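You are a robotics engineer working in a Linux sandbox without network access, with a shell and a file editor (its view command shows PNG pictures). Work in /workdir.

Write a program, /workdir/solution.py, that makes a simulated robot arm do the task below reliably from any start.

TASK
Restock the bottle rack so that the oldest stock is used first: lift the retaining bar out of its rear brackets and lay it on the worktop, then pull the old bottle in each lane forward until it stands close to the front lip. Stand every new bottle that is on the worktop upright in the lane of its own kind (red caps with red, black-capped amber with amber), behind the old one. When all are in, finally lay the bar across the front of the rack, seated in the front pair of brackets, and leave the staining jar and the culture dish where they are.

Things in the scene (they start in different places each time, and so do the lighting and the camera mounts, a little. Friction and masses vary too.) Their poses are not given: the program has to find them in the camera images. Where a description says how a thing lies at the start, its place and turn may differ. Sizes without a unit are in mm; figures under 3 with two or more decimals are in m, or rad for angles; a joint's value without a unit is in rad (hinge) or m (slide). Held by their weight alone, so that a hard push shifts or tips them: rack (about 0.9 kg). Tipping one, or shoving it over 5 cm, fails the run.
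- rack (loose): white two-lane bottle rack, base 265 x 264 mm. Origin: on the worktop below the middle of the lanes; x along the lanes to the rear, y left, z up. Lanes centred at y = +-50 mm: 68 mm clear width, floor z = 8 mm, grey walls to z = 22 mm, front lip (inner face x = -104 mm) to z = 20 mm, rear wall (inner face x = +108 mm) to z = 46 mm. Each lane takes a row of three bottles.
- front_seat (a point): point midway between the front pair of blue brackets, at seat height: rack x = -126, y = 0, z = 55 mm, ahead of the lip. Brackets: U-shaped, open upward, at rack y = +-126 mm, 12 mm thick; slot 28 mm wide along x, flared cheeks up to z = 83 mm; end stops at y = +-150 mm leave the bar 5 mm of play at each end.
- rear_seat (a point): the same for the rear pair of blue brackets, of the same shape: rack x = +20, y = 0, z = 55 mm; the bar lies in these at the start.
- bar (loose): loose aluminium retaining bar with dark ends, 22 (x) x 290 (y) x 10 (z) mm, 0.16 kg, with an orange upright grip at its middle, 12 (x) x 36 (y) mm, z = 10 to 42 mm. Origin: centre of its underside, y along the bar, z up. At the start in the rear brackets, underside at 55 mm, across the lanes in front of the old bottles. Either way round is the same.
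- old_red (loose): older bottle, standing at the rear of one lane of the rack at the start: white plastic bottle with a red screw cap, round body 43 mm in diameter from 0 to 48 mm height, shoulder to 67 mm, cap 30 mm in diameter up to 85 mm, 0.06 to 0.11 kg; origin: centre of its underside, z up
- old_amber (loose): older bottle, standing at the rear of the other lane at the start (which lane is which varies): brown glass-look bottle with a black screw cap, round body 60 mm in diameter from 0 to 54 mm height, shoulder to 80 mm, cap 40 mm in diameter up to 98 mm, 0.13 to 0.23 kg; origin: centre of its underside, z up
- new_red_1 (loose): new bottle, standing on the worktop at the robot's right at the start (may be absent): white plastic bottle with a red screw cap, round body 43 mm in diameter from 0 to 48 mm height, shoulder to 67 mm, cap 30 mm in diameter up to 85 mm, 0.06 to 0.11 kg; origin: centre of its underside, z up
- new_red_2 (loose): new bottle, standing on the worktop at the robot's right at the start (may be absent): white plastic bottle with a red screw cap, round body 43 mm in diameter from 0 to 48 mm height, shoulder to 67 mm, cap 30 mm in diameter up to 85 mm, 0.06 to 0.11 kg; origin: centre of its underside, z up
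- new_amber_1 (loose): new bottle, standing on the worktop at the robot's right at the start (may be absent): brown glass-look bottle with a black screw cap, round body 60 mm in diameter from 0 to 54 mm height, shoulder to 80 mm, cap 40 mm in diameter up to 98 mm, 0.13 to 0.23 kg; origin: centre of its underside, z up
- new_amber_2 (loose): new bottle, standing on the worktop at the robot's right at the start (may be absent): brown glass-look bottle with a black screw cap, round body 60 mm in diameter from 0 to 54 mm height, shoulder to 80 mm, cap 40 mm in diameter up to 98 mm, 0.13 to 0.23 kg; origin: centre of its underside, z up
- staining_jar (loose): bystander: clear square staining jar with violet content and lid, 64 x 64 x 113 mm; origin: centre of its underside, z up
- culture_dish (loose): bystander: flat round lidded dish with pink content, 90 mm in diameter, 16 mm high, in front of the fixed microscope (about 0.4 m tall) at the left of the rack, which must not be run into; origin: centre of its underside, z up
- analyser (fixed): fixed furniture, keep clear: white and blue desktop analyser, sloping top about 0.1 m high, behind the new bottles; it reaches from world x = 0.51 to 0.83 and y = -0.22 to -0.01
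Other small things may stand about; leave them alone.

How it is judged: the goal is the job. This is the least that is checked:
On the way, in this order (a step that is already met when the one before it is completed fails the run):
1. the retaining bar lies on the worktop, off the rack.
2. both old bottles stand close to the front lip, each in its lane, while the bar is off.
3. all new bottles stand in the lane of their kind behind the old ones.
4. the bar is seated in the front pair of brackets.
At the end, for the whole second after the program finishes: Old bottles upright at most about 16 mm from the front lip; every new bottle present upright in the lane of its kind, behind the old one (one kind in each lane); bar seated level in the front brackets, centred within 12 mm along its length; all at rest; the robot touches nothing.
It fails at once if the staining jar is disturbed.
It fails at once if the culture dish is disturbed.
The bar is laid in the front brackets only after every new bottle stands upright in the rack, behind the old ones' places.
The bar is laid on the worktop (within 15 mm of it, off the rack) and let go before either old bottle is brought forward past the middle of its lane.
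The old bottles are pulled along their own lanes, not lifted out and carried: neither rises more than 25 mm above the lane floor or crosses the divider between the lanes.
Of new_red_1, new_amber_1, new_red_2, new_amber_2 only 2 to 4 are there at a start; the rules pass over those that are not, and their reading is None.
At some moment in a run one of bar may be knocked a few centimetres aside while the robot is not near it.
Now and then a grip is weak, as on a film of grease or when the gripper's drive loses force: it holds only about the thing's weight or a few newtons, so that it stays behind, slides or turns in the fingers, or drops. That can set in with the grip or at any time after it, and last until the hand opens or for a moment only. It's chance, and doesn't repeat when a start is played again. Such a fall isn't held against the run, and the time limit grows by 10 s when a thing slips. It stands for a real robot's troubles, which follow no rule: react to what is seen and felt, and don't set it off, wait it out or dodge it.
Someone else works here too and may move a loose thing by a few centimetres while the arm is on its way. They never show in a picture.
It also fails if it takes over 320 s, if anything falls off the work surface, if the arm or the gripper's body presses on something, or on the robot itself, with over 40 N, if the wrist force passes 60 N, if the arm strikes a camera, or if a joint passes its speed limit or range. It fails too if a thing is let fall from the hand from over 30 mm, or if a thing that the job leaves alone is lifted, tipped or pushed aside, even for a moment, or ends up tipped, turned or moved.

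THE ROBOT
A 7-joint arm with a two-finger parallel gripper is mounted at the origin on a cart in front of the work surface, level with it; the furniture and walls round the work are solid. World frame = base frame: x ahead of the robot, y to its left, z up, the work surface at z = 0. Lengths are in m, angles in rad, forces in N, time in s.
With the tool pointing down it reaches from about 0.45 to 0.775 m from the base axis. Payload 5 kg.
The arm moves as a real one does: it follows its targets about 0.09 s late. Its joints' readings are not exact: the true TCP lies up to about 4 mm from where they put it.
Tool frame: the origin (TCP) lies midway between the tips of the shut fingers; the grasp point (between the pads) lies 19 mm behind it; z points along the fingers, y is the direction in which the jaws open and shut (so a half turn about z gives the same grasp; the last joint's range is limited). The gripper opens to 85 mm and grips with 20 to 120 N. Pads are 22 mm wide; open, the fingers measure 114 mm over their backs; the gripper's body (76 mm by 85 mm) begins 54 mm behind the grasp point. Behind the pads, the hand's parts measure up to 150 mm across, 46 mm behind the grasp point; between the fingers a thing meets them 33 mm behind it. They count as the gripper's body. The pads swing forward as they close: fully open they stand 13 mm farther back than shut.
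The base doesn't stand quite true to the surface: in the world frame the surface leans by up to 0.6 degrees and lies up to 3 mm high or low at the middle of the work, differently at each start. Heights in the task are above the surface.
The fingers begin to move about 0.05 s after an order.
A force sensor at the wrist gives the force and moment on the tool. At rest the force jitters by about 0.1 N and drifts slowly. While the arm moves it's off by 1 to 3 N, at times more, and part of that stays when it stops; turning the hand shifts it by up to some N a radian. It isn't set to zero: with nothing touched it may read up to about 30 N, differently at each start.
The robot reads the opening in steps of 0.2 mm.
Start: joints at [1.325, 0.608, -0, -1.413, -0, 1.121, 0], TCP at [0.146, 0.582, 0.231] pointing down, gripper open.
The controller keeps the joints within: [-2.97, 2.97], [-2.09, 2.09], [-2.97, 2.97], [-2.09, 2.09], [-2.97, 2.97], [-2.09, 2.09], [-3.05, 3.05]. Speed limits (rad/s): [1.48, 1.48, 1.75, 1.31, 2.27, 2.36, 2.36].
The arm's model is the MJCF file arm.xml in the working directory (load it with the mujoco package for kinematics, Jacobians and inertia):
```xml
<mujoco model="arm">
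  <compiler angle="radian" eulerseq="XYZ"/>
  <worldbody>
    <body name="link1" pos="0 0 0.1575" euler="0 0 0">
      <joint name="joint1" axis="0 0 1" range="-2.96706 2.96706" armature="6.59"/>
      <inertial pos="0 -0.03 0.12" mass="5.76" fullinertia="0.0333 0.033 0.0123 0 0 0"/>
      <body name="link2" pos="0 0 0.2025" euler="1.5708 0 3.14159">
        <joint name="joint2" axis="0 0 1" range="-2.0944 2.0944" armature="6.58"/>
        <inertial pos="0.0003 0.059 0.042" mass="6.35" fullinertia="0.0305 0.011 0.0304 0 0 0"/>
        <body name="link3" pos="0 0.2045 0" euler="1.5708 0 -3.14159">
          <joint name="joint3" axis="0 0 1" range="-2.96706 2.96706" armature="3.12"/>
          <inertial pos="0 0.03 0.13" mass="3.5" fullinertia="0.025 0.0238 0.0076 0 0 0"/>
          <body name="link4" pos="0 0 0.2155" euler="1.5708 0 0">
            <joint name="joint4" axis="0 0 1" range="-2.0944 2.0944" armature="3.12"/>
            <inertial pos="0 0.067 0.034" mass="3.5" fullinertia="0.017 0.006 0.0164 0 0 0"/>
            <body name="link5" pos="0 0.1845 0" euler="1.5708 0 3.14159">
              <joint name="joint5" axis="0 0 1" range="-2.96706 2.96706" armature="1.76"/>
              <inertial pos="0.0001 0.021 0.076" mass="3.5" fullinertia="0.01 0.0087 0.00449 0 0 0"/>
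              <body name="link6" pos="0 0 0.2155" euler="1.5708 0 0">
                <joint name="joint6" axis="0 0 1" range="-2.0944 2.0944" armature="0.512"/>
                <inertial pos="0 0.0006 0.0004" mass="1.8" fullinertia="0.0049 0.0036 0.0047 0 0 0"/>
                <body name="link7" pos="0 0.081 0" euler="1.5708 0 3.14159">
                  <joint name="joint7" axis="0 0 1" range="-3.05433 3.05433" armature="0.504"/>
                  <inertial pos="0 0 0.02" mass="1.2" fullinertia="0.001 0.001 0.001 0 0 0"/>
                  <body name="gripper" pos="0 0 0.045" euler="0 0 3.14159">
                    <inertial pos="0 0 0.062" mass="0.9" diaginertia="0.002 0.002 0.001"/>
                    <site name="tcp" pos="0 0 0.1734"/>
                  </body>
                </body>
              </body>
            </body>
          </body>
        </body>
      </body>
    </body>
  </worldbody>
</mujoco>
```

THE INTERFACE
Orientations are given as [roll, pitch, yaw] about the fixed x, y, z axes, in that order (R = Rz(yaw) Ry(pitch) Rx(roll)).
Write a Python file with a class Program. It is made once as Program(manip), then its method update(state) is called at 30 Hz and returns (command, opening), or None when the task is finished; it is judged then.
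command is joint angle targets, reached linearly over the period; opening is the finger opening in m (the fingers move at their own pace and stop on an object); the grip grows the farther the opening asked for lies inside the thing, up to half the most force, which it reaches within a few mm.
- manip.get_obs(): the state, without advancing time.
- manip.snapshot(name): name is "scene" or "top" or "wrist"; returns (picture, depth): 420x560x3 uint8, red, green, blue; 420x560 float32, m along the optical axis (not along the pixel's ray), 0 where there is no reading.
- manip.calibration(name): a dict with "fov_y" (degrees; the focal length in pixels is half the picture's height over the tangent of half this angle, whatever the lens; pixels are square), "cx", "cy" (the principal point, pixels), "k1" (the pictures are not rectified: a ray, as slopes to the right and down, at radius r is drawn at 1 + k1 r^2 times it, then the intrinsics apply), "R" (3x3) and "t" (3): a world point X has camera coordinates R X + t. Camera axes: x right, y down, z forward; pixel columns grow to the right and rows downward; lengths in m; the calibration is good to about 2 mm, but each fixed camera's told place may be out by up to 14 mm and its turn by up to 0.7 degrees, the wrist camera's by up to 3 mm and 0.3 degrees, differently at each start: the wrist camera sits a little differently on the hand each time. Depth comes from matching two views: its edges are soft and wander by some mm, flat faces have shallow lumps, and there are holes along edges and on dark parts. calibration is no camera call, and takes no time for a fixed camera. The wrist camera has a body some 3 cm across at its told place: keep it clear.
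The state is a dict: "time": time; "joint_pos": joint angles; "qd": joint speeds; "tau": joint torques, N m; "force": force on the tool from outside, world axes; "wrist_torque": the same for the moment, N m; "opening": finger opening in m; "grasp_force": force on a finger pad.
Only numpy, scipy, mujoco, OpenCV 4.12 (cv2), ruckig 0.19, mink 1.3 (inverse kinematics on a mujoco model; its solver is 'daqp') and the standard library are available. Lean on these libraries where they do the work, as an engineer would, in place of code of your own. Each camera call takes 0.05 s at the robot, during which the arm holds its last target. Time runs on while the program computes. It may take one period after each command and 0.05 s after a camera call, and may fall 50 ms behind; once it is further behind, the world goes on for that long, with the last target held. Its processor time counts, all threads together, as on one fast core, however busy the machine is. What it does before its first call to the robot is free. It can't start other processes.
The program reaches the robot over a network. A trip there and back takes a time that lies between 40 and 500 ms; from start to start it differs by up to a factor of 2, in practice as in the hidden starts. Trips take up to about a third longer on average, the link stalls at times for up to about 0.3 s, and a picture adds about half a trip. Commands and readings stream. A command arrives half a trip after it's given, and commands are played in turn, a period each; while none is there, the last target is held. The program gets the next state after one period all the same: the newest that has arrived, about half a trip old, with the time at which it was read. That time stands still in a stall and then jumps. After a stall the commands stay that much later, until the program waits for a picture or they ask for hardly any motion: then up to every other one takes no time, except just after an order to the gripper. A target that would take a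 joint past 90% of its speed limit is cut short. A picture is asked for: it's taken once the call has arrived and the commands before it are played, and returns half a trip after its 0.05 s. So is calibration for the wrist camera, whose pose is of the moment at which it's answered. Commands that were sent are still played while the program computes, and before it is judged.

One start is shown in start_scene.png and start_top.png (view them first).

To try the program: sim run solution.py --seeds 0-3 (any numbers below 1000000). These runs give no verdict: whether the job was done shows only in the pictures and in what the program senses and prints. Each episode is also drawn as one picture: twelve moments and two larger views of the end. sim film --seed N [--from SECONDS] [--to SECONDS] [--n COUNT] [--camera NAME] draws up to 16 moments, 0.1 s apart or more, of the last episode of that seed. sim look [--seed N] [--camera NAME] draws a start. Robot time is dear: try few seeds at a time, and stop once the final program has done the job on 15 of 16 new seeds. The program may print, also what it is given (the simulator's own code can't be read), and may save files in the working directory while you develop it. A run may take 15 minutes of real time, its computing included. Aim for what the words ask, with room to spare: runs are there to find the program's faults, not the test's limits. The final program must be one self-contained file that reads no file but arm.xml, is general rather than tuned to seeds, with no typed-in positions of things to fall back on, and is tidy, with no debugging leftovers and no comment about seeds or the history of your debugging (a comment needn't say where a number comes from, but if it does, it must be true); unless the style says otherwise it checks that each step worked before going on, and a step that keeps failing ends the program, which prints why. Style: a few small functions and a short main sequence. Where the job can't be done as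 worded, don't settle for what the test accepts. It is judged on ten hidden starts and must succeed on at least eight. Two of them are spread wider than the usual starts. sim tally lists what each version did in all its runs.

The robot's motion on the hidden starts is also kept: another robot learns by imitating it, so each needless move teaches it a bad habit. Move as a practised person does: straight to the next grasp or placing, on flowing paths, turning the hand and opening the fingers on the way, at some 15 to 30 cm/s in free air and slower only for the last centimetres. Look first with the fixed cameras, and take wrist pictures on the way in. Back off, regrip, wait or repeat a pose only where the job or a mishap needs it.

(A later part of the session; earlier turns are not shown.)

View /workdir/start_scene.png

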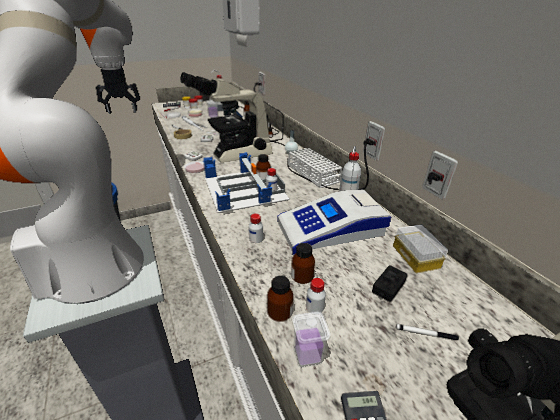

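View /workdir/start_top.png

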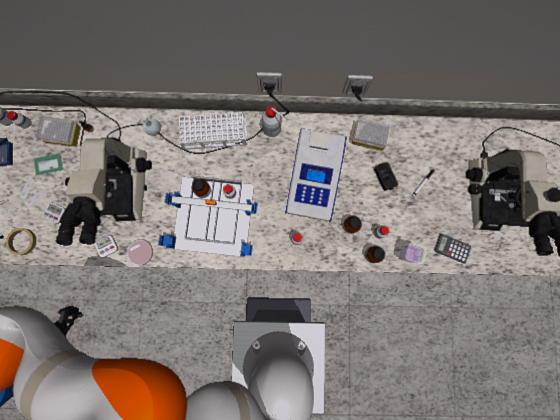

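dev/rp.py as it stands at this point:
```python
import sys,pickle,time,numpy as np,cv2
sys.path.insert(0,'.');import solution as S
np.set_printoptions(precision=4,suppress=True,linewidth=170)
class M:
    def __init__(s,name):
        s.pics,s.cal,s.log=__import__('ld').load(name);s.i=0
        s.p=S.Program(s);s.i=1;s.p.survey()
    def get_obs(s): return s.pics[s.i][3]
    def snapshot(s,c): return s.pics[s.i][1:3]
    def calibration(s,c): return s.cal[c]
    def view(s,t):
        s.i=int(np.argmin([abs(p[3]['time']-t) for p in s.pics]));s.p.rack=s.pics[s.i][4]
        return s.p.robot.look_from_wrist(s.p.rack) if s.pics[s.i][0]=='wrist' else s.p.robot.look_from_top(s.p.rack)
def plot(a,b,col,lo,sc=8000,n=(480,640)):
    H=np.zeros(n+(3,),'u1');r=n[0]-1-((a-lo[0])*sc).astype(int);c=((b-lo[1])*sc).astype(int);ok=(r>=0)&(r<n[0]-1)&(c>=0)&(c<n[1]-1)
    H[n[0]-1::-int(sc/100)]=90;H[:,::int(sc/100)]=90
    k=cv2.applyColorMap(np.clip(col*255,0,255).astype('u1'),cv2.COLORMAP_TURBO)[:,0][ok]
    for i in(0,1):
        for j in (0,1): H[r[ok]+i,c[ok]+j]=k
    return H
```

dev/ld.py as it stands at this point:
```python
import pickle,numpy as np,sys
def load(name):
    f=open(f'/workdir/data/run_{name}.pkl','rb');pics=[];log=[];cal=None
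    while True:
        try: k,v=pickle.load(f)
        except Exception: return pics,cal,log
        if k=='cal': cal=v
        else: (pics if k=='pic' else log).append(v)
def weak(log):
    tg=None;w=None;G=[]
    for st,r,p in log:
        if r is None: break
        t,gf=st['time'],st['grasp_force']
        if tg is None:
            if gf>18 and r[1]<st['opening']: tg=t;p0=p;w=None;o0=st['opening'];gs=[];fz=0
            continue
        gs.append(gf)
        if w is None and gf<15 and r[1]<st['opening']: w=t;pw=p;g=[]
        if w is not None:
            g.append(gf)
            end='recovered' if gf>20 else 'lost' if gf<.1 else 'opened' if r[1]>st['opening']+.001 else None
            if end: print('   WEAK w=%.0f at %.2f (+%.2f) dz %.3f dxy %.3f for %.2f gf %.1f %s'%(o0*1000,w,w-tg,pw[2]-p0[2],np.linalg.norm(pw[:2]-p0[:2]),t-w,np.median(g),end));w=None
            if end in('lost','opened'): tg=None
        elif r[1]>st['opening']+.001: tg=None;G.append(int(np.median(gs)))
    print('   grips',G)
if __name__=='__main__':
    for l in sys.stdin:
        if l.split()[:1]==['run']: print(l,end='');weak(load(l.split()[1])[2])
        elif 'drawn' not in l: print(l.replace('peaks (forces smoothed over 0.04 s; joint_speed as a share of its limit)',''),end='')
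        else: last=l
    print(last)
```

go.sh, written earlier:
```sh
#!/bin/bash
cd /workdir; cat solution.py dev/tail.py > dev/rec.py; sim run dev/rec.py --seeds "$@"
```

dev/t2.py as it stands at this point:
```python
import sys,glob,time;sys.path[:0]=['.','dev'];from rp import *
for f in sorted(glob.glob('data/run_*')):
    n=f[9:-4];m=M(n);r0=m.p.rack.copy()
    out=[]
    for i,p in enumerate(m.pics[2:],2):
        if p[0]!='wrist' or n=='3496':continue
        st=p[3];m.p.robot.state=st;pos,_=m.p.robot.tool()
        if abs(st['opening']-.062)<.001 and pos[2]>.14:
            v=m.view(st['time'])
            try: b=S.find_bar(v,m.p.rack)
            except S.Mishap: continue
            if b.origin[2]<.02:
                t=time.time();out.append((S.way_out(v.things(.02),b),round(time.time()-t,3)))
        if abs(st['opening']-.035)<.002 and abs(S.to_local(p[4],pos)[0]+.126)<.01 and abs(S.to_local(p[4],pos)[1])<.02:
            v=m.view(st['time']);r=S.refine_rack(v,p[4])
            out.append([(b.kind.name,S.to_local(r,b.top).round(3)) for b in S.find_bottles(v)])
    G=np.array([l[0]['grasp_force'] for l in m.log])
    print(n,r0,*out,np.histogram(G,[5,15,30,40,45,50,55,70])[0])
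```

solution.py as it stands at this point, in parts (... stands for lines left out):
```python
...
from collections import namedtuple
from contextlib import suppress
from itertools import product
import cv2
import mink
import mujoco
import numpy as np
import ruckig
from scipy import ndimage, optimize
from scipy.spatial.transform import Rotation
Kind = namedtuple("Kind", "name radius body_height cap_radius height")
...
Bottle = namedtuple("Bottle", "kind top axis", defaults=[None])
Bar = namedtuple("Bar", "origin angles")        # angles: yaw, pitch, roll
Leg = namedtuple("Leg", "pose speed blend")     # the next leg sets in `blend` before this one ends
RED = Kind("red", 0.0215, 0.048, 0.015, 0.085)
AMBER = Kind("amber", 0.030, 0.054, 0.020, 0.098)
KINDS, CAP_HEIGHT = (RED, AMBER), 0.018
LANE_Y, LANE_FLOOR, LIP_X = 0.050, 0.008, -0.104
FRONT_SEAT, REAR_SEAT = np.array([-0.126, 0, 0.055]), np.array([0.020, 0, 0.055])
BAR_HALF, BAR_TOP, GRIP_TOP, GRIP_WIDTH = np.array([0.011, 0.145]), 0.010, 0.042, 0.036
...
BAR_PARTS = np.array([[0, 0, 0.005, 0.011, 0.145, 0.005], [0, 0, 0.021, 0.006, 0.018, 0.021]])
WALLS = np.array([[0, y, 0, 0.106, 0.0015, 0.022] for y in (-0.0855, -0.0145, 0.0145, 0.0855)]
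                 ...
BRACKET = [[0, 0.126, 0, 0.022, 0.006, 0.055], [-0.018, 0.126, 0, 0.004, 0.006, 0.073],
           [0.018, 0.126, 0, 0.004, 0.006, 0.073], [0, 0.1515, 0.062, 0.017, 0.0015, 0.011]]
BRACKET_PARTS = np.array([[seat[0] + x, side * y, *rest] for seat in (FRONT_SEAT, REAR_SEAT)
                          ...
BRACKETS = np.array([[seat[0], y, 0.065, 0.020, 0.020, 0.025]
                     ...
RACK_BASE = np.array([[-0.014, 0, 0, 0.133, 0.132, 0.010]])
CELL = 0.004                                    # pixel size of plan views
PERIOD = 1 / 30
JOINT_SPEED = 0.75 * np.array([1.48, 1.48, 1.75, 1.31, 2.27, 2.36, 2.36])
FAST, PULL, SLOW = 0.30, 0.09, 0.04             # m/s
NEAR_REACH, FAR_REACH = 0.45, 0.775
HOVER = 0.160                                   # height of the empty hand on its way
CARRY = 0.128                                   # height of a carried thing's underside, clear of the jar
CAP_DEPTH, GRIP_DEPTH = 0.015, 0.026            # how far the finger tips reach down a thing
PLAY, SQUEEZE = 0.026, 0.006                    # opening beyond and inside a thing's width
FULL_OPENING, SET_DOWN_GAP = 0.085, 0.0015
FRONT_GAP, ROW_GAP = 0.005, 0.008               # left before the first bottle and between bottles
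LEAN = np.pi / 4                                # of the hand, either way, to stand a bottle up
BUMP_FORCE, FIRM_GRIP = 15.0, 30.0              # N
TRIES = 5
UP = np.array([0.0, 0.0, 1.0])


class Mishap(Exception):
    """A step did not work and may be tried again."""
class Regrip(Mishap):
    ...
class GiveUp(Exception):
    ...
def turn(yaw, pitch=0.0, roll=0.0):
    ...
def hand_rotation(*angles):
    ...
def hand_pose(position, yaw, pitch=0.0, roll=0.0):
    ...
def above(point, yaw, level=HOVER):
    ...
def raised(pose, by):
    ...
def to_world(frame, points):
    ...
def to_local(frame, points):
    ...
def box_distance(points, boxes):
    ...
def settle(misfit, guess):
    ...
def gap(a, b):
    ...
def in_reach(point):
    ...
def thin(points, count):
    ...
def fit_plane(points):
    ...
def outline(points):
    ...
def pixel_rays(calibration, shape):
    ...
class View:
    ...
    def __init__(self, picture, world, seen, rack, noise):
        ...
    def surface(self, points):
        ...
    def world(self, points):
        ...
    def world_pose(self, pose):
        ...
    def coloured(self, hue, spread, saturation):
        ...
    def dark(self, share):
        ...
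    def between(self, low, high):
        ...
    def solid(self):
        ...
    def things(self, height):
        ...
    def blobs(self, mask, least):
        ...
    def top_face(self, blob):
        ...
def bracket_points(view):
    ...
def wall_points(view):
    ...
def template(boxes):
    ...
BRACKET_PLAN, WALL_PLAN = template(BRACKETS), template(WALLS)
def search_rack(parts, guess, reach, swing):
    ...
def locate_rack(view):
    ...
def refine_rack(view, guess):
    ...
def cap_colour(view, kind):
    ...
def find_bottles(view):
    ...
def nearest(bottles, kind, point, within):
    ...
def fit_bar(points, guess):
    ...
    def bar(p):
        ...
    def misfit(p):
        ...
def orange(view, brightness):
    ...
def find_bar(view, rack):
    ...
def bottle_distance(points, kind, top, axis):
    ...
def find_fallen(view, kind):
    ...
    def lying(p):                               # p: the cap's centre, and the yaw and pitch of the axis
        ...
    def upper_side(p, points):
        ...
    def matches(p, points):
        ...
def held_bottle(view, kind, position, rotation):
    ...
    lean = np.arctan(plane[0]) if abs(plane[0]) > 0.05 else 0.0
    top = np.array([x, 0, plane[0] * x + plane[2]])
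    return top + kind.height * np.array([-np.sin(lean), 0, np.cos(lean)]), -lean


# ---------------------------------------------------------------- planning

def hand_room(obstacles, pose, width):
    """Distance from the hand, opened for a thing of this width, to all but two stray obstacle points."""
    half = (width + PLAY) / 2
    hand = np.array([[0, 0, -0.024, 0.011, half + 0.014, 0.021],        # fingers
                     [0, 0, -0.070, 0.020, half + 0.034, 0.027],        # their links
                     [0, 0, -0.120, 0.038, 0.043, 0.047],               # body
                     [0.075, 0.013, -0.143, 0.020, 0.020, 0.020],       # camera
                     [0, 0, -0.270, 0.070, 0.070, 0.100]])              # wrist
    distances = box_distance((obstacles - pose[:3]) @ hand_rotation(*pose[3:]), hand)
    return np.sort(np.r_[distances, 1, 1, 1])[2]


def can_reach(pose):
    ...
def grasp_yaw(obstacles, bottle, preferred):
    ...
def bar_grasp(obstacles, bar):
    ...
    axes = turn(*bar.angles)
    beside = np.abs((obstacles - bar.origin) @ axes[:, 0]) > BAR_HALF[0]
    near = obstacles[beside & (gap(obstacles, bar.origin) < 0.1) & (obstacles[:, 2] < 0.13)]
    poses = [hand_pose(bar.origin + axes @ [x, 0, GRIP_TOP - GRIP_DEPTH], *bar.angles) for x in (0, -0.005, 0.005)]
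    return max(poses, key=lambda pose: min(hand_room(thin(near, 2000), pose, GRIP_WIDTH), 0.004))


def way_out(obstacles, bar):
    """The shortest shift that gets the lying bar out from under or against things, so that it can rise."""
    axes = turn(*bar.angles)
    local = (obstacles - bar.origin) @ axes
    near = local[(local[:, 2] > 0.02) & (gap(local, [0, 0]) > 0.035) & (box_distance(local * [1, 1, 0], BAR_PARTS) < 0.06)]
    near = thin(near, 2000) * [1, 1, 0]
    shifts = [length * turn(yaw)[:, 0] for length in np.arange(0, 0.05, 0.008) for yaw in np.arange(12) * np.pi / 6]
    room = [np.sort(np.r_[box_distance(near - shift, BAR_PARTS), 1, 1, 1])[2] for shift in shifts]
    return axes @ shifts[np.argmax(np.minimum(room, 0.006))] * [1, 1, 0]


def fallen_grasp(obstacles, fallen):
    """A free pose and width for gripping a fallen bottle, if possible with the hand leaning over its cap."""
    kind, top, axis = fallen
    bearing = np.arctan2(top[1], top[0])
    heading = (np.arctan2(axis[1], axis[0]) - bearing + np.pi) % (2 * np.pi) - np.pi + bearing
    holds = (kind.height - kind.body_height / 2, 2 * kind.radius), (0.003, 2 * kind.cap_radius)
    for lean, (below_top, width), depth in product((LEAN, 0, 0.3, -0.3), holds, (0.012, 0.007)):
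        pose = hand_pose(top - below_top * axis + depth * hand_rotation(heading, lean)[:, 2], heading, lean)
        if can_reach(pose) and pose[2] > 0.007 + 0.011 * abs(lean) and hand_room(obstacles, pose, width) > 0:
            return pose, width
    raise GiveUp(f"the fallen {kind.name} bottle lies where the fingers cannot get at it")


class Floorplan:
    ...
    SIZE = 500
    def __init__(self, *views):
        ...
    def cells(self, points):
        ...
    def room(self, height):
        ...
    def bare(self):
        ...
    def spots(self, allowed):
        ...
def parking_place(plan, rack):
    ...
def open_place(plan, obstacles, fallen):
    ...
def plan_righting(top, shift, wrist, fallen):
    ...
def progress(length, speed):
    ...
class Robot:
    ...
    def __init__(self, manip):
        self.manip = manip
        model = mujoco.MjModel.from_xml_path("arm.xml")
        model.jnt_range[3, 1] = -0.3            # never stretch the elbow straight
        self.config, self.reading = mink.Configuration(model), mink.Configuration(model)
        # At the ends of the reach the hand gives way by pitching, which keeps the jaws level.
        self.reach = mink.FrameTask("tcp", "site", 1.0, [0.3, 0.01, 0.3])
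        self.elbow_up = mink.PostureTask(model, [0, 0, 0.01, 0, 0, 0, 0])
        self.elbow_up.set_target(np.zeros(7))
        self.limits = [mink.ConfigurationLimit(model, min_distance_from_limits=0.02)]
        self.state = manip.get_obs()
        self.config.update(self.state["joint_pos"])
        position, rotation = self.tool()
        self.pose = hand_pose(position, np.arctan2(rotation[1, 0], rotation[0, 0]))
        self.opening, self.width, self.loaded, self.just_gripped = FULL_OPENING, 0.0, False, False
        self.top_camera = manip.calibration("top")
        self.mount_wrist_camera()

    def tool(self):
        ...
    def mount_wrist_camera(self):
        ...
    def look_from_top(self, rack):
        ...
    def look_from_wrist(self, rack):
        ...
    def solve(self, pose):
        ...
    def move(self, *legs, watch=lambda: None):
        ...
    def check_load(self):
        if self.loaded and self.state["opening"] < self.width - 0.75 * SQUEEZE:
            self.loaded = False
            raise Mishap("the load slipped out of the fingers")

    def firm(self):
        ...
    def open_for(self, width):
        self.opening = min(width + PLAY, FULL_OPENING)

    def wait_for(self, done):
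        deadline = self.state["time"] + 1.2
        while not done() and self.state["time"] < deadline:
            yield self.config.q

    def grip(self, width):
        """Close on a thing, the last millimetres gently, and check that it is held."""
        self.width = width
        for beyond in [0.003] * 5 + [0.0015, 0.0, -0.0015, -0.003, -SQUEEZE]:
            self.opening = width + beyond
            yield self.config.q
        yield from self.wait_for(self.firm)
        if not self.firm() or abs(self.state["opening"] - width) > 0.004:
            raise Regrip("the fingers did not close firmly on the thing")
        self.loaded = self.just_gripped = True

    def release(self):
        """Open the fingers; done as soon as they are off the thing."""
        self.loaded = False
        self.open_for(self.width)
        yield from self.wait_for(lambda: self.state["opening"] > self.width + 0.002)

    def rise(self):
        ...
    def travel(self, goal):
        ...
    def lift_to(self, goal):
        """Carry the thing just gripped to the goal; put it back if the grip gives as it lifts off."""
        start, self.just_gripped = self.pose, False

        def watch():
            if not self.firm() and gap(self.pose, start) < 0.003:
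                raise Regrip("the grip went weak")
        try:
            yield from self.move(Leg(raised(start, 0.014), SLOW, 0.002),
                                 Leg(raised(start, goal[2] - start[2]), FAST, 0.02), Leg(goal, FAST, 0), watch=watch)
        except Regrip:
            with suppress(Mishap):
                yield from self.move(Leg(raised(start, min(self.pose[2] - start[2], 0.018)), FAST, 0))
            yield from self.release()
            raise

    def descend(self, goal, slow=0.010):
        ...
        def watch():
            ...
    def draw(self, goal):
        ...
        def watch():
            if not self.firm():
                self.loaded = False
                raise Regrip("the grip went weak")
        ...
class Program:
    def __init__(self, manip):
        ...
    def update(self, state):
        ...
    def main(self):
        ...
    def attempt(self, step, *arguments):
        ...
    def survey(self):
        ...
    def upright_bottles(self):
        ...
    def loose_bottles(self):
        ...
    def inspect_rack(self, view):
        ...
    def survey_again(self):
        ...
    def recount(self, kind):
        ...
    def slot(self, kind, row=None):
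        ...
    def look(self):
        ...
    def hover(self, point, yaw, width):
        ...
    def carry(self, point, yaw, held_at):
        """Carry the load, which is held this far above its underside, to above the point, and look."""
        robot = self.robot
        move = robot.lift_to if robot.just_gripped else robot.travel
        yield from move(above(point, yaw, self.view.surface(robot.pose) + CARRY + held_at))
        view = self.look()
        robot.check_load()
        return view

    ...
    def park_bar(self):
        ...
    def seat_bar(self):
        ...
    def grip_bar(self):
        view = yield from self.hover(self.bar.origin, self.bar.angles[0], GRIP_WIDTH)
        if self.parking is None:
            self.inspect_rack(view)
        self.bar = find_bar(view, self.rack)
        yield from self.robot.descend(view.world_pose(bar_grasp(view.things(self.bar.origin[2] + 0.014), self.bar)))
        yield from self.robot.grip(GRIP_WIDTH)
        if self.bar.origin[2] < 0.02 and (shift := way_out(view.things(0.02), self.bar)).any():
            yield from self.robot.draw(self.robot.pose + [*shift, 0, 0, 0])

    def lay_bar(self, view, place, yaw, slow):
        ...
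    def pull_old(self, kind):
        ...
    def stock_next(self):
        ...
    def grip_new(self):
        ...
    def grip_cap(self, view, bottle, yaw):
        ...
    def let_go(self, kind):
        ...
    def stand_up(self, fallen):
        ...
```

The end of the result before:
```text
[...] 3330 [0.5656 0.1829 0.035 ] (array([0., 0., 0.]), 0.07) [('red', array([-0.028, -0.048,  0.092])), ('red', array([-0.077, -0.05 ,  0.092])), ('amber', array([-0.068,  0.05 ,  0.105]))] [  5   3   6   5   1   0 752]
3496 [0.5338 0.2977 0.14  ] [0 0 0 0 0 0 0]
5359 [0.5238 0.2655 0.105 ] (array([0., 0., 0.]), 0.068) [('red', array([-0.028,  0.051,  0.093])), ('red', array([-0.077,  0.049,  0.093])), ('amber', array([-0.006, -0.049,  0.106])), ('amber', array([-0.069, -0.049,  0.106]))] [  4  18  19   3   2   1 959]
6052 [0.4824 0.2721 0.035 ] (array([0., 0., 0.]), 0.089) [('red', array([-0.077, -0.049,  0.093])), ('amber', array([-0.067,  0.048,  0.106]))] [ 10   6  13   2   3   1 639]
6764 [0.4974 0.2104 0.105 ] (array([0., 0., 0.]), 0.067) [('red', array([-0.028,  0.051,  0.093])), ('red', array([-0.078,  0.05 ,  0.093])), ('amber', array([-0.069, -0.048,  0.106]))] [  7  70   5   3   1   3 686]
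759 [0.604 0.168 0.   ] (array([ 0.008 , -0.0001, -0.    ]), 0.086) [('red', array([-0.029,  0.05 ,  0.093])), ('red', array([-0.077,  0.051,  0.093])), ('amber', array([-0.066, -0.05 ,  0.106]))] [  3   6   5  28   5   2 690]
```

```bash
cd /workdir && cat > dev/t3.py <<'E'
import sys,glob,time;sys.path[:0]=['.','dev'];from rp import *
I=[]
for n in '19712 21111 21804 24852 759 2522'.split():
    m=M(n)
    for i,p in enumerate(m.pics[2:],2):
        if p[0]!='wrist':continue
        st=p[3];m.p.robot.state=st;pos,_=m.p.robot.tool()
        if abs(st['opening']-.062)<.001 and pos[2]>.14:
            v=m.view(st['time'])
            try: b=S.find_bar(v,m.p.rack)
            except S.Mishap: continue
            if b.origin[2]<.02:
                l=(v.points-b.origin)@S.turn(*b.angles);d=S.box_distance(l*[1,1,0],S.BAR_PARTS)
                k=v.solid()&(l[...,2]>.02)&(S.gap(l,[0,0])>.035)
                im=p[1].copy();im[k&(d<.006)]=(0,255,0);im[k&(d<.001)]=(255,0,255);I.append(im)
                print(n,np.sort(d[k])[[0,2,10,30]],l[k][np.argsort(d[k])[2]],b.origin[:2]-[*pos[:2]])
cv2.imwrite('pics/a.png',np.vstack([np.hstack(I[:3]),np.hstack(I[3:6])])[...,::-1])
E
python dev/t3.py
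```

View /workdir/pics/a.png

```text
19712 [0.004  0.0044 0.0053 0.0072] [0.0154 0.131  0.0796] [-0.071   0.0044]
21111 [0.0032 0.0033 0.0036 0.0039] [-0.0143  0.1259  0.0299] [-0.0275 -0.0323]
21804 [0. 0. 0. 0.] [-0.0106  0.0368  0.0233] [-0.0132 -0.0008]
24852 [0.004  0.0041 0.0049 0.0061] [0.0149 0.1464 0.0639] [ 0.0483 -0.0044]
759 [0.     0.     0.0001 0.0003] [-0.0107 -0.083   0.0209] [-0.0153 -0.0059]
2522 [0. 0. 0. 0.] [0.0031 0.1267 0.0543] [0.0102 0.0616]
```

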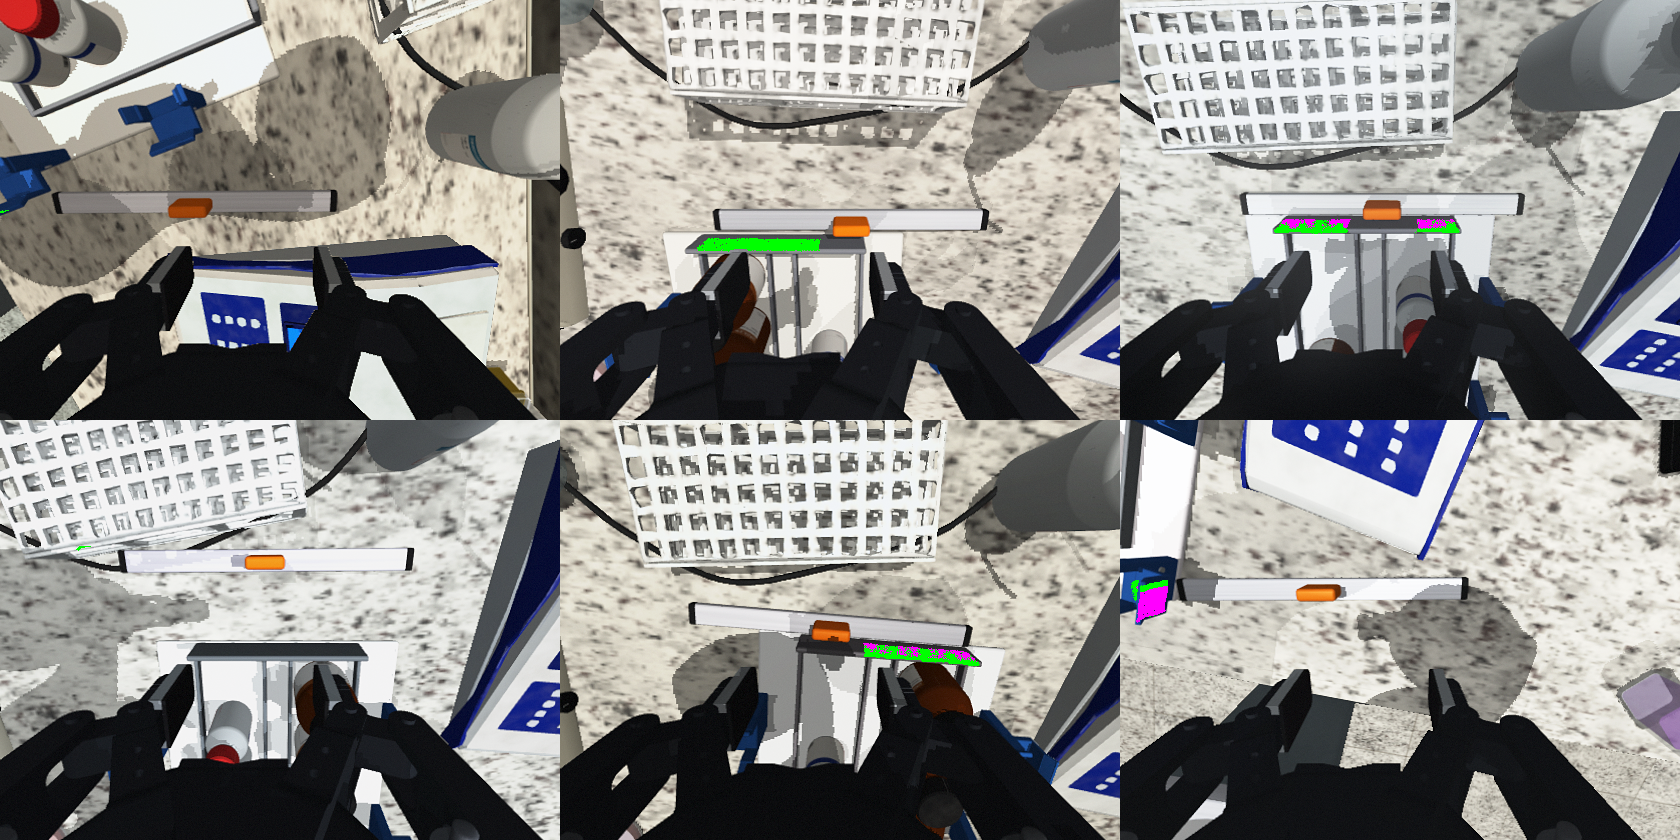

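```bash
cd /workdir && python - <<'E'
s=open('solution.py').read()
def rep(a,b):
    global s
    assert s.count(a)==1,a
    s=s.replace(a,b)
rep('''                self.loaded = False
                raise Regrip("the grip went weak")
        yield from self.move(Leg(raised(self.pose, 0.003)''','''                raise Regrip("the grip went weak")
        yield from self.move(Leg(raised(self.pose, 0.003)''')
rep('''        yield from self.robot.grip(GRIP_WIDTH)
        if self.bar.origin[2] < 0.02 and (shift := way_out(view.things(0.02), self.bar)).any():
            yield from self.robot.draw(self.robot.pose + [*shift, 0, 0, 0])
''','''        yield from self.robot.grip(GRIP_WIDTH, aside)
''')
rep('''        self.bar = find_bar(view, self.rack)
        yield from self.robot.descend(view.world_pose(bar_grasp''','''        self.bar = find_bar(view, self.rack)
        aside = way_out(view.things(0.02), self.bar) if self.bar.origin[2] < 0.02 else (0, 0)
        yield from self.robot.descend(view.world_pose(bar_grasp''')
a=s.index('def way_out');b=s.index('def fallen_grasp')
s=s[:a]+'''def way_out(obstacles, bar):
    """The shortest level shift that gets the bar out from under or against things, so that it can rise."""
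    axes = turn(*bar.angles)
    local = (obstacles - bar.origin) @ axes
    plan = local[(local[:, 2] > 0.02) & (gap(local, [0, 0]) > 0.035)] * [1, 1, 0]
    near = thin(plan[box_distance(plan, BAR_PARTS) < 0.06], 500)
    shifts = [length * turn(yaw)[:, 0] for length in np.arange(0, 0.05, 0.008) for yaw in np.arange(12) * np.pi / 6]
    return (axes @ max(shifts, key=lambda shift: min(clearance(near - shift, BAR_PARTS), 0.006)))[:2]


'''+s[b:]
rep('''    """Distance from the hand, opened for a thing of this width, to all but two stray obstacle points."""''','''    """The clearance of the hand, opened for a thing of this width."""''')
rep('''    distances = box_distance((obstacles - pose[:3]) @ hand_rotation(*pose[3:]), hand)
    return np.sort(np.r_[distances, 1, 1, 1])[2]
''','''    return clearance((obstacles - pose[:3]) @ hand_rotation(*pose[3:]), hand)
''')
rep('''def hand_room(''','''def clearance(points, boxes):
    """Distance from the boxes to all but two stray points."""
    return np.sort(np.r_[box_distance(points, boxes), 1, 1, 1])[2]


def hand_room(''')
rep('''        self.opening, self.width, self.loaded, self.just_gripped = FULL_OPENING, 0.0, False, False
''','''        self.opening, self.width, self.loaded = FULL_OPENING, 0.0, False
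        self.lift_off = None                    # after a grip: the pose at which the thing is free to rise
''')
a=s.index('        start, self.just_gripped = self.pose, False');b=s.index('            yield from self.release()\n            raise')
s=s[:a]+'''        free, self.lift_off = self.lift_off, None

        def watch():
            if not self.firm() and (self.pose[2] < free[2] or gap(self.pose, free) < 0.003):
                raise Regrip("the grip went weak")
        try:
            yield from self.move(Leg(free, SLOW, 0.002), Leg(raised(free, goal[2] - free[2]), FAST, 0.02),
                                 Leg(goal, FAST, 0), watch=watch)
        except Regrip:
            with suppress(Mishap):
                yield from self.move(Leg(raised(self.pose, min(free[2] + 0.004 - self.pose[2], 0)), FAST, 0))
'''+s[b:]
rep('''    def grip(self, width):
        """Close on a thing, the last millimetres gently, and check that it is held."""''','''    def grip(self, width, aside=(0, 0)):
        """Close on a thing, the last millimetres gently, and check that it is held; it will lift off `aside`."""''')
rep("self.loaded = self.just_gripped = True","self.loaded, self.lift_off = True, self.pose + [*aside, 0.014, 0, 0, 0]")
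rep("robot.lift_to if robot.just_gripped else robot.travel","robot.travel if robot.lift_off is None else robot.lift_to")
open('solution.py','w').write(s)
E
grep -n just_gr solution.py; awk 'length>120' solution.py; python dev/t2.py | cut -c1-90
python - <<'E'
import sys,glob;sys.path[:0]=['.','dev'];import ld,numpy as np
for f in sorted(glob.glob('data/run_*')):
    pics,cal,log=ld.load(f[9:-4]);H=[];cur=None
    for st,r,p in log:
        if r is None:break
        closed=r[1]<st['opening']-.003 and r[1]<.036
        if closed and (cur is not None or st['grasp_force']>48): cur=(cur or [])+[st['grasp_force']]
        elif cur: H.append(int(min(cur)));cur=None
    print(f,H)
E
```

```text
16267 [0.548 0.26  0.   ] (array([0., 0.]), 0.037) [('red', array([-0.027,  0.053,  0.092]
18538 [ 0.5523  0.2921 -0.07  ] (array([0., 0.]), 0.027) [('red', array([-0.027, -0.047,  
19712 [0.5637 0.2575 0.14  ] (array([0., 0.]), 0.032) [('red', array([-0.026, -0.047,  0.0
20871 [ 0.5101  0.3191 -0.07  ] (array([0., 0.]), 0.025) [('red', array([-0.028, -0.047,  
21111 [0.5362 0.269  0.175 ] (array([0.0079, 0.0012]), 0.031) [('red', array([-0.028, -0.0
21804 [0.5983 0.1964 0.07  ] (array([0.008 , 0.0005]), 0.036) [('red', array([-0.028, -0.0
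21880 [0.5534 0.3026 0.035 ] (array([0., 0.]), 0.031) [('red', array([-0.027,  0.051,  0.0
24852 [ 0.5487  0.184  -0.07  ] (array([0., 0.]), 0.032) [('red', array([-0.027,  0.052,  
2522 [ 0.5618  0.1589 -0.14  ] (array([-0.0306,  0.0094]), 0.025) [('amber', array([-0.07 
2743 [0.5312 0.2497 0.035 ] (array([0., 0.]), 0.029) [('red', array([-0.027, -0.049,  0.09
3330 [0.5656 0.1829 0.035 ] (array([0., 0.]), 0.05) [('red', array([-0.028, -0.048,  0.092
3496 [0.5338 0.2977 0.14  ] [0 0 0 0 0 0 0]
5359 [0.5238 0.2655 0.105 ] (array([0., 0.]), 0.029) [('red', array([-0.028,  0.051,  0.09
6052 [0.4824 0.2721 0.035 ] (array([0., 0.]), 0.027) [('red', array([-0.077, -0.049,  0.09
6764 [0.4974 0.2104 0.105 ] (array([0., 0.]), 0.028) [('red', array([-0.028,  0.051,  0.09
759 [0.604 0.168 0.   ] (array([ 0.008 , -0.0001]), 0.034) [('red', array([-0.029,  0.05 ,
data/run_16267.pkl [59, 48, 58, 57, 48, 57, 49, 59]
data/run_18538.pkl [59, 58, 49, 48, 58, 51, 51, 59]
data/run_19712.pkl [59, 58, 49, 50, 9, 55, 55]
data/run_20871.pkl [52, 52, 58, 58, 57, 59]
data/run_21111.pkl [11, 59, 59, 58, 58, 58, 59]
data/run_21804.pkl [55, 57, 51, 48, 17, 58, 55]
data/run_21880.pkl [54, 58, 52, 57, 50, 58, 54]
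data/run_24852.pkl [59, 32, 58, 31, 58, 57, 58, 58, 58, 56]
data/run_2522.pkl [59, 58, 48, 50, 51, 58]
data/run_2743.pkl [57, 52, 58, 54, 57, 57, 58, 57]
data/run_3330.pkl [59, 58, 58, 57, 58, 58, 59]
data/run_3496.pkl []
data/run_5359.pkl [12, 58, 31, 58, 49, 58, 58, 58, 59]
data/run_6052.pkl [59, 32, 49, 58, 17, 58, 59]
data/run_6764.pkl [21, 58, 54, 57, 58, 5, 59]
data/run_759.pkl [14, 56, 58, 50, 57, 58, 59]
```

```bash
cd /workdir && sed -i 's/^BUMP_FORCE, FIRM_GRIP = 15.0, 30.0 /BUMP_FORCE, FIRM_GRIP = 15.0, 48.0 /' solution.py && grep -n "^BUMP" solution.py && dev/go.sh 35 && dev/go.sh 40 && dev/go.sh 31
```

```text
56:BUMP_FORCE, FIRM_GRIP = 15.0, 48.0              # N
seed 35: ran (72.59 s, 1.51 s of it while the program computed)
  : {'wrist_N': 19.76, 'joint_speed': 0.78}; upsets: ['new_red_1 was moved 22 mm at 24.5 s']
  printed:
    run 3496
   grips [59, 60, 59, 60, 59, 59, 60, 59]
    The rack is restocked.
1 run
seed 35 drawn, picture: /workdir/pics/film_61_35.png

seed 40: ran (61.8 s, 1.56 s of it while the program computed)
  : {'wrist_N': 10.42, 'joint_speed': 0.79}; upsets: ['bar knocked at 30.7 s']
  printed:
    run 2522
   WEAK w=29 at 31.01 (+0.32) dz 0.009 dxy 0.000 for 0.06 gf 6.6 opened
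   grips [59, 58, 60, 59, 59, 59, 59]
    14.0 s, pull_old: the grip went weak.
    31.5 s, stock_next: the grip went weak.
    The rack is restocked.
1 run
seed 40 drawn, picture: /workdir/pics/film_62_40.png

seed 31: ran (59.78 s, 1.07 s of it while the program computed)
  : {'wrist_N': 20.55, 'joint_speed': 0.78}; upsets: ['new_red_1 was moved 18 mm at 20.2 s', 'bar knocked at 34.1 s']
  printed:
    run 759
   grips [59, 59, 60, 59, 60, 59, 59]
    The rack is restocked.
1 run
seed 31 drawn, picture: /workdir/pics/film_63_31.png
```

```bash
cd /workdir && python - <<'E'
import sys;sys.path[:0]=['.','dev'];import ld,numpy as np,cv2
np.set_printoptions(precision=3,suppress=True,linewidth=170)
pics,cal,log=ld.load('2522');f0=log[0][0]['force']
for s,r,p in log[::2]:
    if 13.3<s['time']<15 or 52.5<s['time']<57.5: print(round(s['time'],2),p,s['force']-f0,round(s['opening'],4),round(s['grasp_force']))
E
```

View /workdir/pics/film_62_40.png

```text
13.32 [ 0.651  0.216  0.089 -0.128  0.     0.   ] [-0.611  0.042 -0.127] 0.0659 0
13.37 [ 0.651  0.216  0.089 -0.128  0.     0.   ] [-0.1   -0.399 -0.771] 0.0659 0
13.45 [ 0.651  0.216  0.089 -0.128  0.     0.   ] [ 0.302 -0.41  -0.22 ] 0.0613 0
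13.52 [ 0.651  0.216  0.089 -0.128  0.     0.   ] [-0.017 -0.068  0.038] 0.0517 0
13.56 [ 0.651  0.216  0.089 -0.128  0.     0.   ] [ 0.034 -0.072  0.145] 0.0454 0
13.61 [ 0.651  0.216  0.089 -0.128  0.     0.   ] [-0.056 -0.24   0.118] 0.0426 0
13.71 [ 0.651  0.216  0.089 -0.128  0.     0.   ] [-2.721 -1.871 14.023] 0.0386 33
13.78 [ 0.651  0.216  0.089 -0.128  0.     0.   ] [-1.472 -0.932  9.712] 0.0376 59
13.85 [ 0.651  0.216  0.09  -0.128  0.     0.   ] [-1.452 -0.912  9.686] 0.0376 59
13.89 [ 0.651  0.216  0.092 -0.128  0.     0.   ] [ 0.175 -0.362  5.944] 0.0374 61
13.97 [ 0.65   0.217  0.092 -0.128  0.     0.   ] [ 0.042 -0.001  0.234] 0.0394 9
14.05 [ 0.65   0.217  0.092 -0.128  0.     0.   ] [ 0.228 -0.206 -0.57 ] 0.0395 6
14.11 [ 0.65   0.217  0.092 -0.128  0.     0.   ] [-0.083  0.079 -1.225] 0.0395 6
14.18 [ 0.65   0.217  0.092 -0.128  0.     0.   ] [ 0.974 -0.88  -0.45 ] 0.0395 6
14.23 [ 0.65   0.217  0.092 -0.128  0.     0.   ] [ 0.205 -0.86  -0.145] 0.0395 5
14.31 [ 0.65   0.217  0.092 -0.128  0.     0.   ] [ 0.199 -0.352  0.288] 0.0491 0
14.38 [ 0.65   0.217  0.094 -0.128  0.     0.   ] [ 0.115 -0.207 -0.048] 0.0589 0
14.45 [ 0.65   0.217  0.1   -0.128  0.     0.   ] [ 0.064 -0.237 -0.053] 0.0659 0
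14.52 [ 0.65   0.217  0.109 -0.128  0.     0.   ] [ 0.115 -0.276 -0.178] 0.0659 0
14.57 [ 0.65   0.217  0.121 -0.128  0.     0.   ] [ 0.311 -0.236 -0.346] 0.0659 0
14.65 [ 0.65   0.217  0.133 -0.128  0.     0.   ] [ 0.515 -0.617 -1.222] 0.0659 0
14.69 [ 0.65   0.217  0.145 -0.128  0.     0.   ] [ 1.042 -0.852 -1.721] 0.0659 0
14.74 [ 0.65   0.217  0.153 -0.128  0.     0.   ] [ 1.296 -0.496 -1.93 ] 0.0659 0
14.85 [ 0.65   0.217  0.158 -0.128  0.     0.   ] [-1.115 -0.747 -1.428] 0.0659 0
14.92 [ 0.65   0.217  0.16  -0.128  0.     0.   ] [-0.893 -1.842  0.281] 0.0659 0
14.98 [ 0.65   0.217  0.16  -0.128  0.     0.   ] [ 1.405 -0.241  1.847] 0.0659 0
52.55 [ 0.723  0.141  0.16  -0.04  -0.002 -0.   ] [ 0.209 -0.47  -0.067] 0.0619 0
52.62 [ 0.724  0.15   0.16  -0.041 -0.004 -0.   ] [ 0.057 -0.408 -0.066] 0.0619 0
52.69 [ 0.726  0.161  0.16  -0.041 -0.007 -0.   ] [ 0.088 -0.674  0.189] 0.0619 0
52.76 [ 0.727  0.173  0.16  -0.041 -0.009 -0.   ] [ 0.083 -0.951  0.177] 0.0619 0
52.82 [ 0.729  0.184  0.16  -0.042 -0.012 -0.   ] [-0.373 -2.686 -0.111] 0.0619 0
52.87 [ 0.73   0.192  0.16  -0.042 -0.014 -0.   ] [-0.362 -2.615 -0.56 ] 0.0619 0
52.96 [ 0.73   0.195  0.158 -0.042 -0.015 -0.   ] [-0.034 -0.523 -1.663] 0.0619 0
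53.01 [ 0.731  0.196  0.154 -0.042 -0.015 -0.   ] [ 0.051 -0.775  0.158] 0.0619 0
53.09 [ 0.731  0.196  0.145 -0.042 -0.015 -0.   ] [-0.949  0.95  -0.482] 0.0619 0
53.15 [ 0.731  0.196  0.132 -0.042 -0.015 -0.   ] [-1.291  1.741 -0.958] 0.0619 0
53.22 [ 0.731  0.196  0.116 -0.042 -0.015 -0.   ] [-0.647  1.217 -0.2  ] 0.0619 0
53.27 [ 0.731  0.196  0.097 -0.042 -0.015 -0.   ] [-0.837  1.416  1.209] 0.0619 0
53.33 [ 0.731  0.196  0.078 -0.042 -0.015 -0.   ] [-0.043 -0.816  1.296] 0.0619 0
53.41 [ 0.731  0.196  0.06  -0.042 -0.015 -0.   ] [-0.983 -1.261  2.246] 0.0619 0
53.49 [ 0.731  0.196  0.045 -0.042 -0.015 -0.   ] [-0.326 -0.306  2.109] 0.0619 0
53.55 [ 0.731  0.196  0.035 -0.042 -0.015 -0.   ] [-0.043 -0.522  0.96 ] 0.0619 0
53.58 [ 0.731  0.196  0.028 -0.042 -0.015 -0.   ] [ 1.259 -0.061  2.019] 0.0619 0
53.69 [ 0.731  0.196  0.024 -0.042 -0.015 -0.   ] [-0.32   0.286 -2.452] 0.0619 0
53.75 [ 0.731  0.196  0.022 -0.042 -0.015 -0.   ] [-0.866 -0.774 -0.995] 0.0619 0
53.83 [ 0.731  0.196  0.019 -0.042 -0.015 -0.   ] [ 0.197  0.382 -1.421] 0.0619 0
53.88 [ 0.731  0.196  0.017 -0.042 -0.015 -0.   ] [-1.733 -0.784 -1.163] 0.0619 0
53.94 [ 0.731  0.196  0.015 -0.042 -0.015 -0.   ] [-1.051  0.308 -0.671] 0.0619 0
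54.02 [ 0.731  0.196  0.014 -0.042 -0.015 -0.   ] [ 0.1    0.116 -0.076] 0.0619 0
54.09 [ 0.731  0.196  0.014 -0.042 -0.015 -0.   ] [ 0.334 -0.45   0.632] 0.0619 0
54.16 [ 0.731  0.196  0.014 -0.042 -0.015 -0.   ] [-0.005 -0.096 -0.545] 0.0619 0
54.22 [ 0.731  0.196  0.014 -0.042 -0.015 -0.   ] [-0.093  0.595 -0.153] 0.0619 0
54.28 [ 0.731  0.196  0.014 -0.042 -0.015 -0.   ] [-0.24  -0.326 -0.602] 0.0619 0
54.35 [ 0.731  0.196  0.014 -0.042 -0.015 -0.   ] [-0.06  -0.051 -0.516] 0.0584 0
54.42 [ 0.731  0.196  0.014 -0.042 -0.015 -0.   ] [ 0.009 -0.208 -0.212] 0.0488 0
54.48 [ 0.731  0.196  0.014 -0.042 -0.015 -0.   ] [ 0.01  -0.256 -0.247] 0.0397 0
54.56 [ 0.731  0.196  0.014 -0.042 -0.015 -0.   ] [-1.507  1.333 13.825] 0.0357 15
54.62 [ 0.731  0.196  0.014 -0.042 -0.015 -0.   ] [-0.573 -0.057  2.159] 0.0349 60
54.65 [ 0.731  0.196  0.016 -0.042 -0.015 -0.   ] [0.05  0.099 3.792] 0.0349 60
54.76 [ 0.731  0.196  0.019 -0.042 -0.015 -0.   ] [-0.078 -0.036  3.957] 0.0349 60
54.81 [ 0.731  0.196  0.021 -0.042 -0.015 -0.   ] [-0.069 -0.043  4.001] 0.0349 60
54.89 [ 0.731  0.196  0.024 -0.042 -0.015 -0.   ] [ 0.449 -0.175 -1.802] 0.0349 60
54.95 [ 0.731  0.196  0.027 -0.042 -0.015 -0.   ] [ 0.294 -0.545 -1.902] 0.0349 60
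55.0 [ 0.731  0.196  0.028 -0.042 -0.015 -0.   ] [ 0.212 -0.319 -1.389] 0.0349 60
55.08 [ 0.731  0.196  0.031 -0.042 -0.015 -0.   ] [ 0.073 -0.554 -1.905] 0.0349 60
55.16 [ 0.731  0.196  0.037 -0.042 -0.015 -0.   ] [ 0.13  -0.313 -1.373] 0.0349 60
55.23 [ 0.731  0.196  0.047 -0.042 -0.015 -0.   ] [ 0.227 -0.605 -1.035] 0.0349 60
55.27 [ 0.731  0.196  0.061 -0.042 -0.015 -0.   ] [-0.05  -1.161 -1.305] 0.0349 60
55.36 [ 0.731  0.196  0.078 -0.042 -0.015 -0.   ] [ 0.264 -1.531 -2.884] 0.0349 60
55.42 [ 0.731  0.196  0.095 -0.042 -0.015 -0.   ] [-1.413 -0.245 -3.908] 0.0349 60
55.48 [ 0.731  0.196  0.111 -0.042 -0.015 -0.   ] [-0.199  0.003 -3.846] 0.0349 60
55.55 [ 0.731  0.196  0.125 -0.042 -0.015 -0.   ] [ 0.017 -0.606 -5.434] 0.0349 60
55.62 [ 0.73   0.196  0.134 -0.042 -0.015 -0.   ] [-0.552 -0.71  -2.95 ] 0.0349 60
55.67 [ 0.728  0.196  0.14  -0.043 -0.015 -0.   ] [-0.272  0.234 -2.692] 0.0349 60
55.75 [ 0.722  0.196  0.142 -0.045 -0.014 -0.   ] [-0.146  0.399 -1.069] 0.0349 60
55.82 [ 0.711  0.196  0.142 -0.048 -0.014 -0.   ] [ 1.485 -0.553  0.247] 0.0349 60
55.89 [ 0.698  0.196  0.142 -0.052 -0.013 -0.   ] [-0.203  0.576  1.188] 0.0349 60
55.96 [ 0.683  0.196  0.142 -0.056 -0.012 -0.   ] [ 1.593 -0.081 -0.155] 0.0349 60
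56.01 [ 0.669  0.196  0.142 -0.061 -0.012 -0.   ] [ 1.151 -0.678  0.025] 0.0349 60
56.09 [ 0.653  0.195  0.142 -0.065 -0.011 -0.   ] [ 2.15  -0.711 -0.654] 0.0349 60
56.15 [ 0.638  0.195  0.142 -0.07  -0.01  -0.   ] [ 1.861  0.838 -0.079] 0.0349 60
56.22 [ 0.621  0.195  0.142 -0.075 -0.009 -0.   ] [ 1.466 -1.022 -0.128] 0.0349 60
56.27 [ 0.604  0.195  0.142 -0.08  -0.008 -0.   ] [ 0.479 -0.344 -1.75 ] 0.0349 60
56.36 [ 0.586  0.195  0.142 -0.085 -0.007 -0.   ] [ 2.953 -0.092 -2.516] 0.0349 60
56.42 [ 0.567  0.194  0.142 -0.091 -0.006 -0.   ] [ 1.797 -0.244 -0.027] 0.0349 60
56.49 [ 0.547  0.194  0.142 -0.097 -0.005 -0.   ] [ 0.019 -0.248 -1.575] 0.0349 60
56.56 [ 0.527  0.194  0.142 -0.103 -0.004 -0.   ] [ 0.26  -0.264 -0.656] 0.0349 60
56.62 [ 0.507  0.194  0.142 -0.109 -0.003 -0.   ] [-0.012 -0.029 -1.523] 0.0349 60
56.68 [ 0.488  0.193  0.142 -0.114 -0.002 -0.   ] [ 0.905  1.324 -1.738] 0.0349 60
56.72 [ 0.472  0.193  0.142 -0.119 -0.001 -0.   ] [ 1.476  0.895 -1.901] 0.0349 60
56.81 [ 0.46   0.193  0.142 -0.122 -0.001 -0.   ] [ 0.042 -0.572 -1.151] 0.0349 60
56.89 [ 0.452  0.193  0.142 -0.125 -0.    -0.   ] [-1.22  -0.695 -5.126] 0.0349 60
56.95 [ 0.448  0.193  0.142 -0.126 -0.    -0.   ] [-0.51  -2.43  -1.244] 0.0349 60
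57.01 [ 0.447  0.193  0.142 -0.126 -0.    -0.   ] [-0.738 -1.748 -0.151] 0.0349 60
57.09 [ 0.447  0.193  0.142 -0.126 -0.    -0.   ] [-0.116 -1.167 -0.844] 0.0349 60
```

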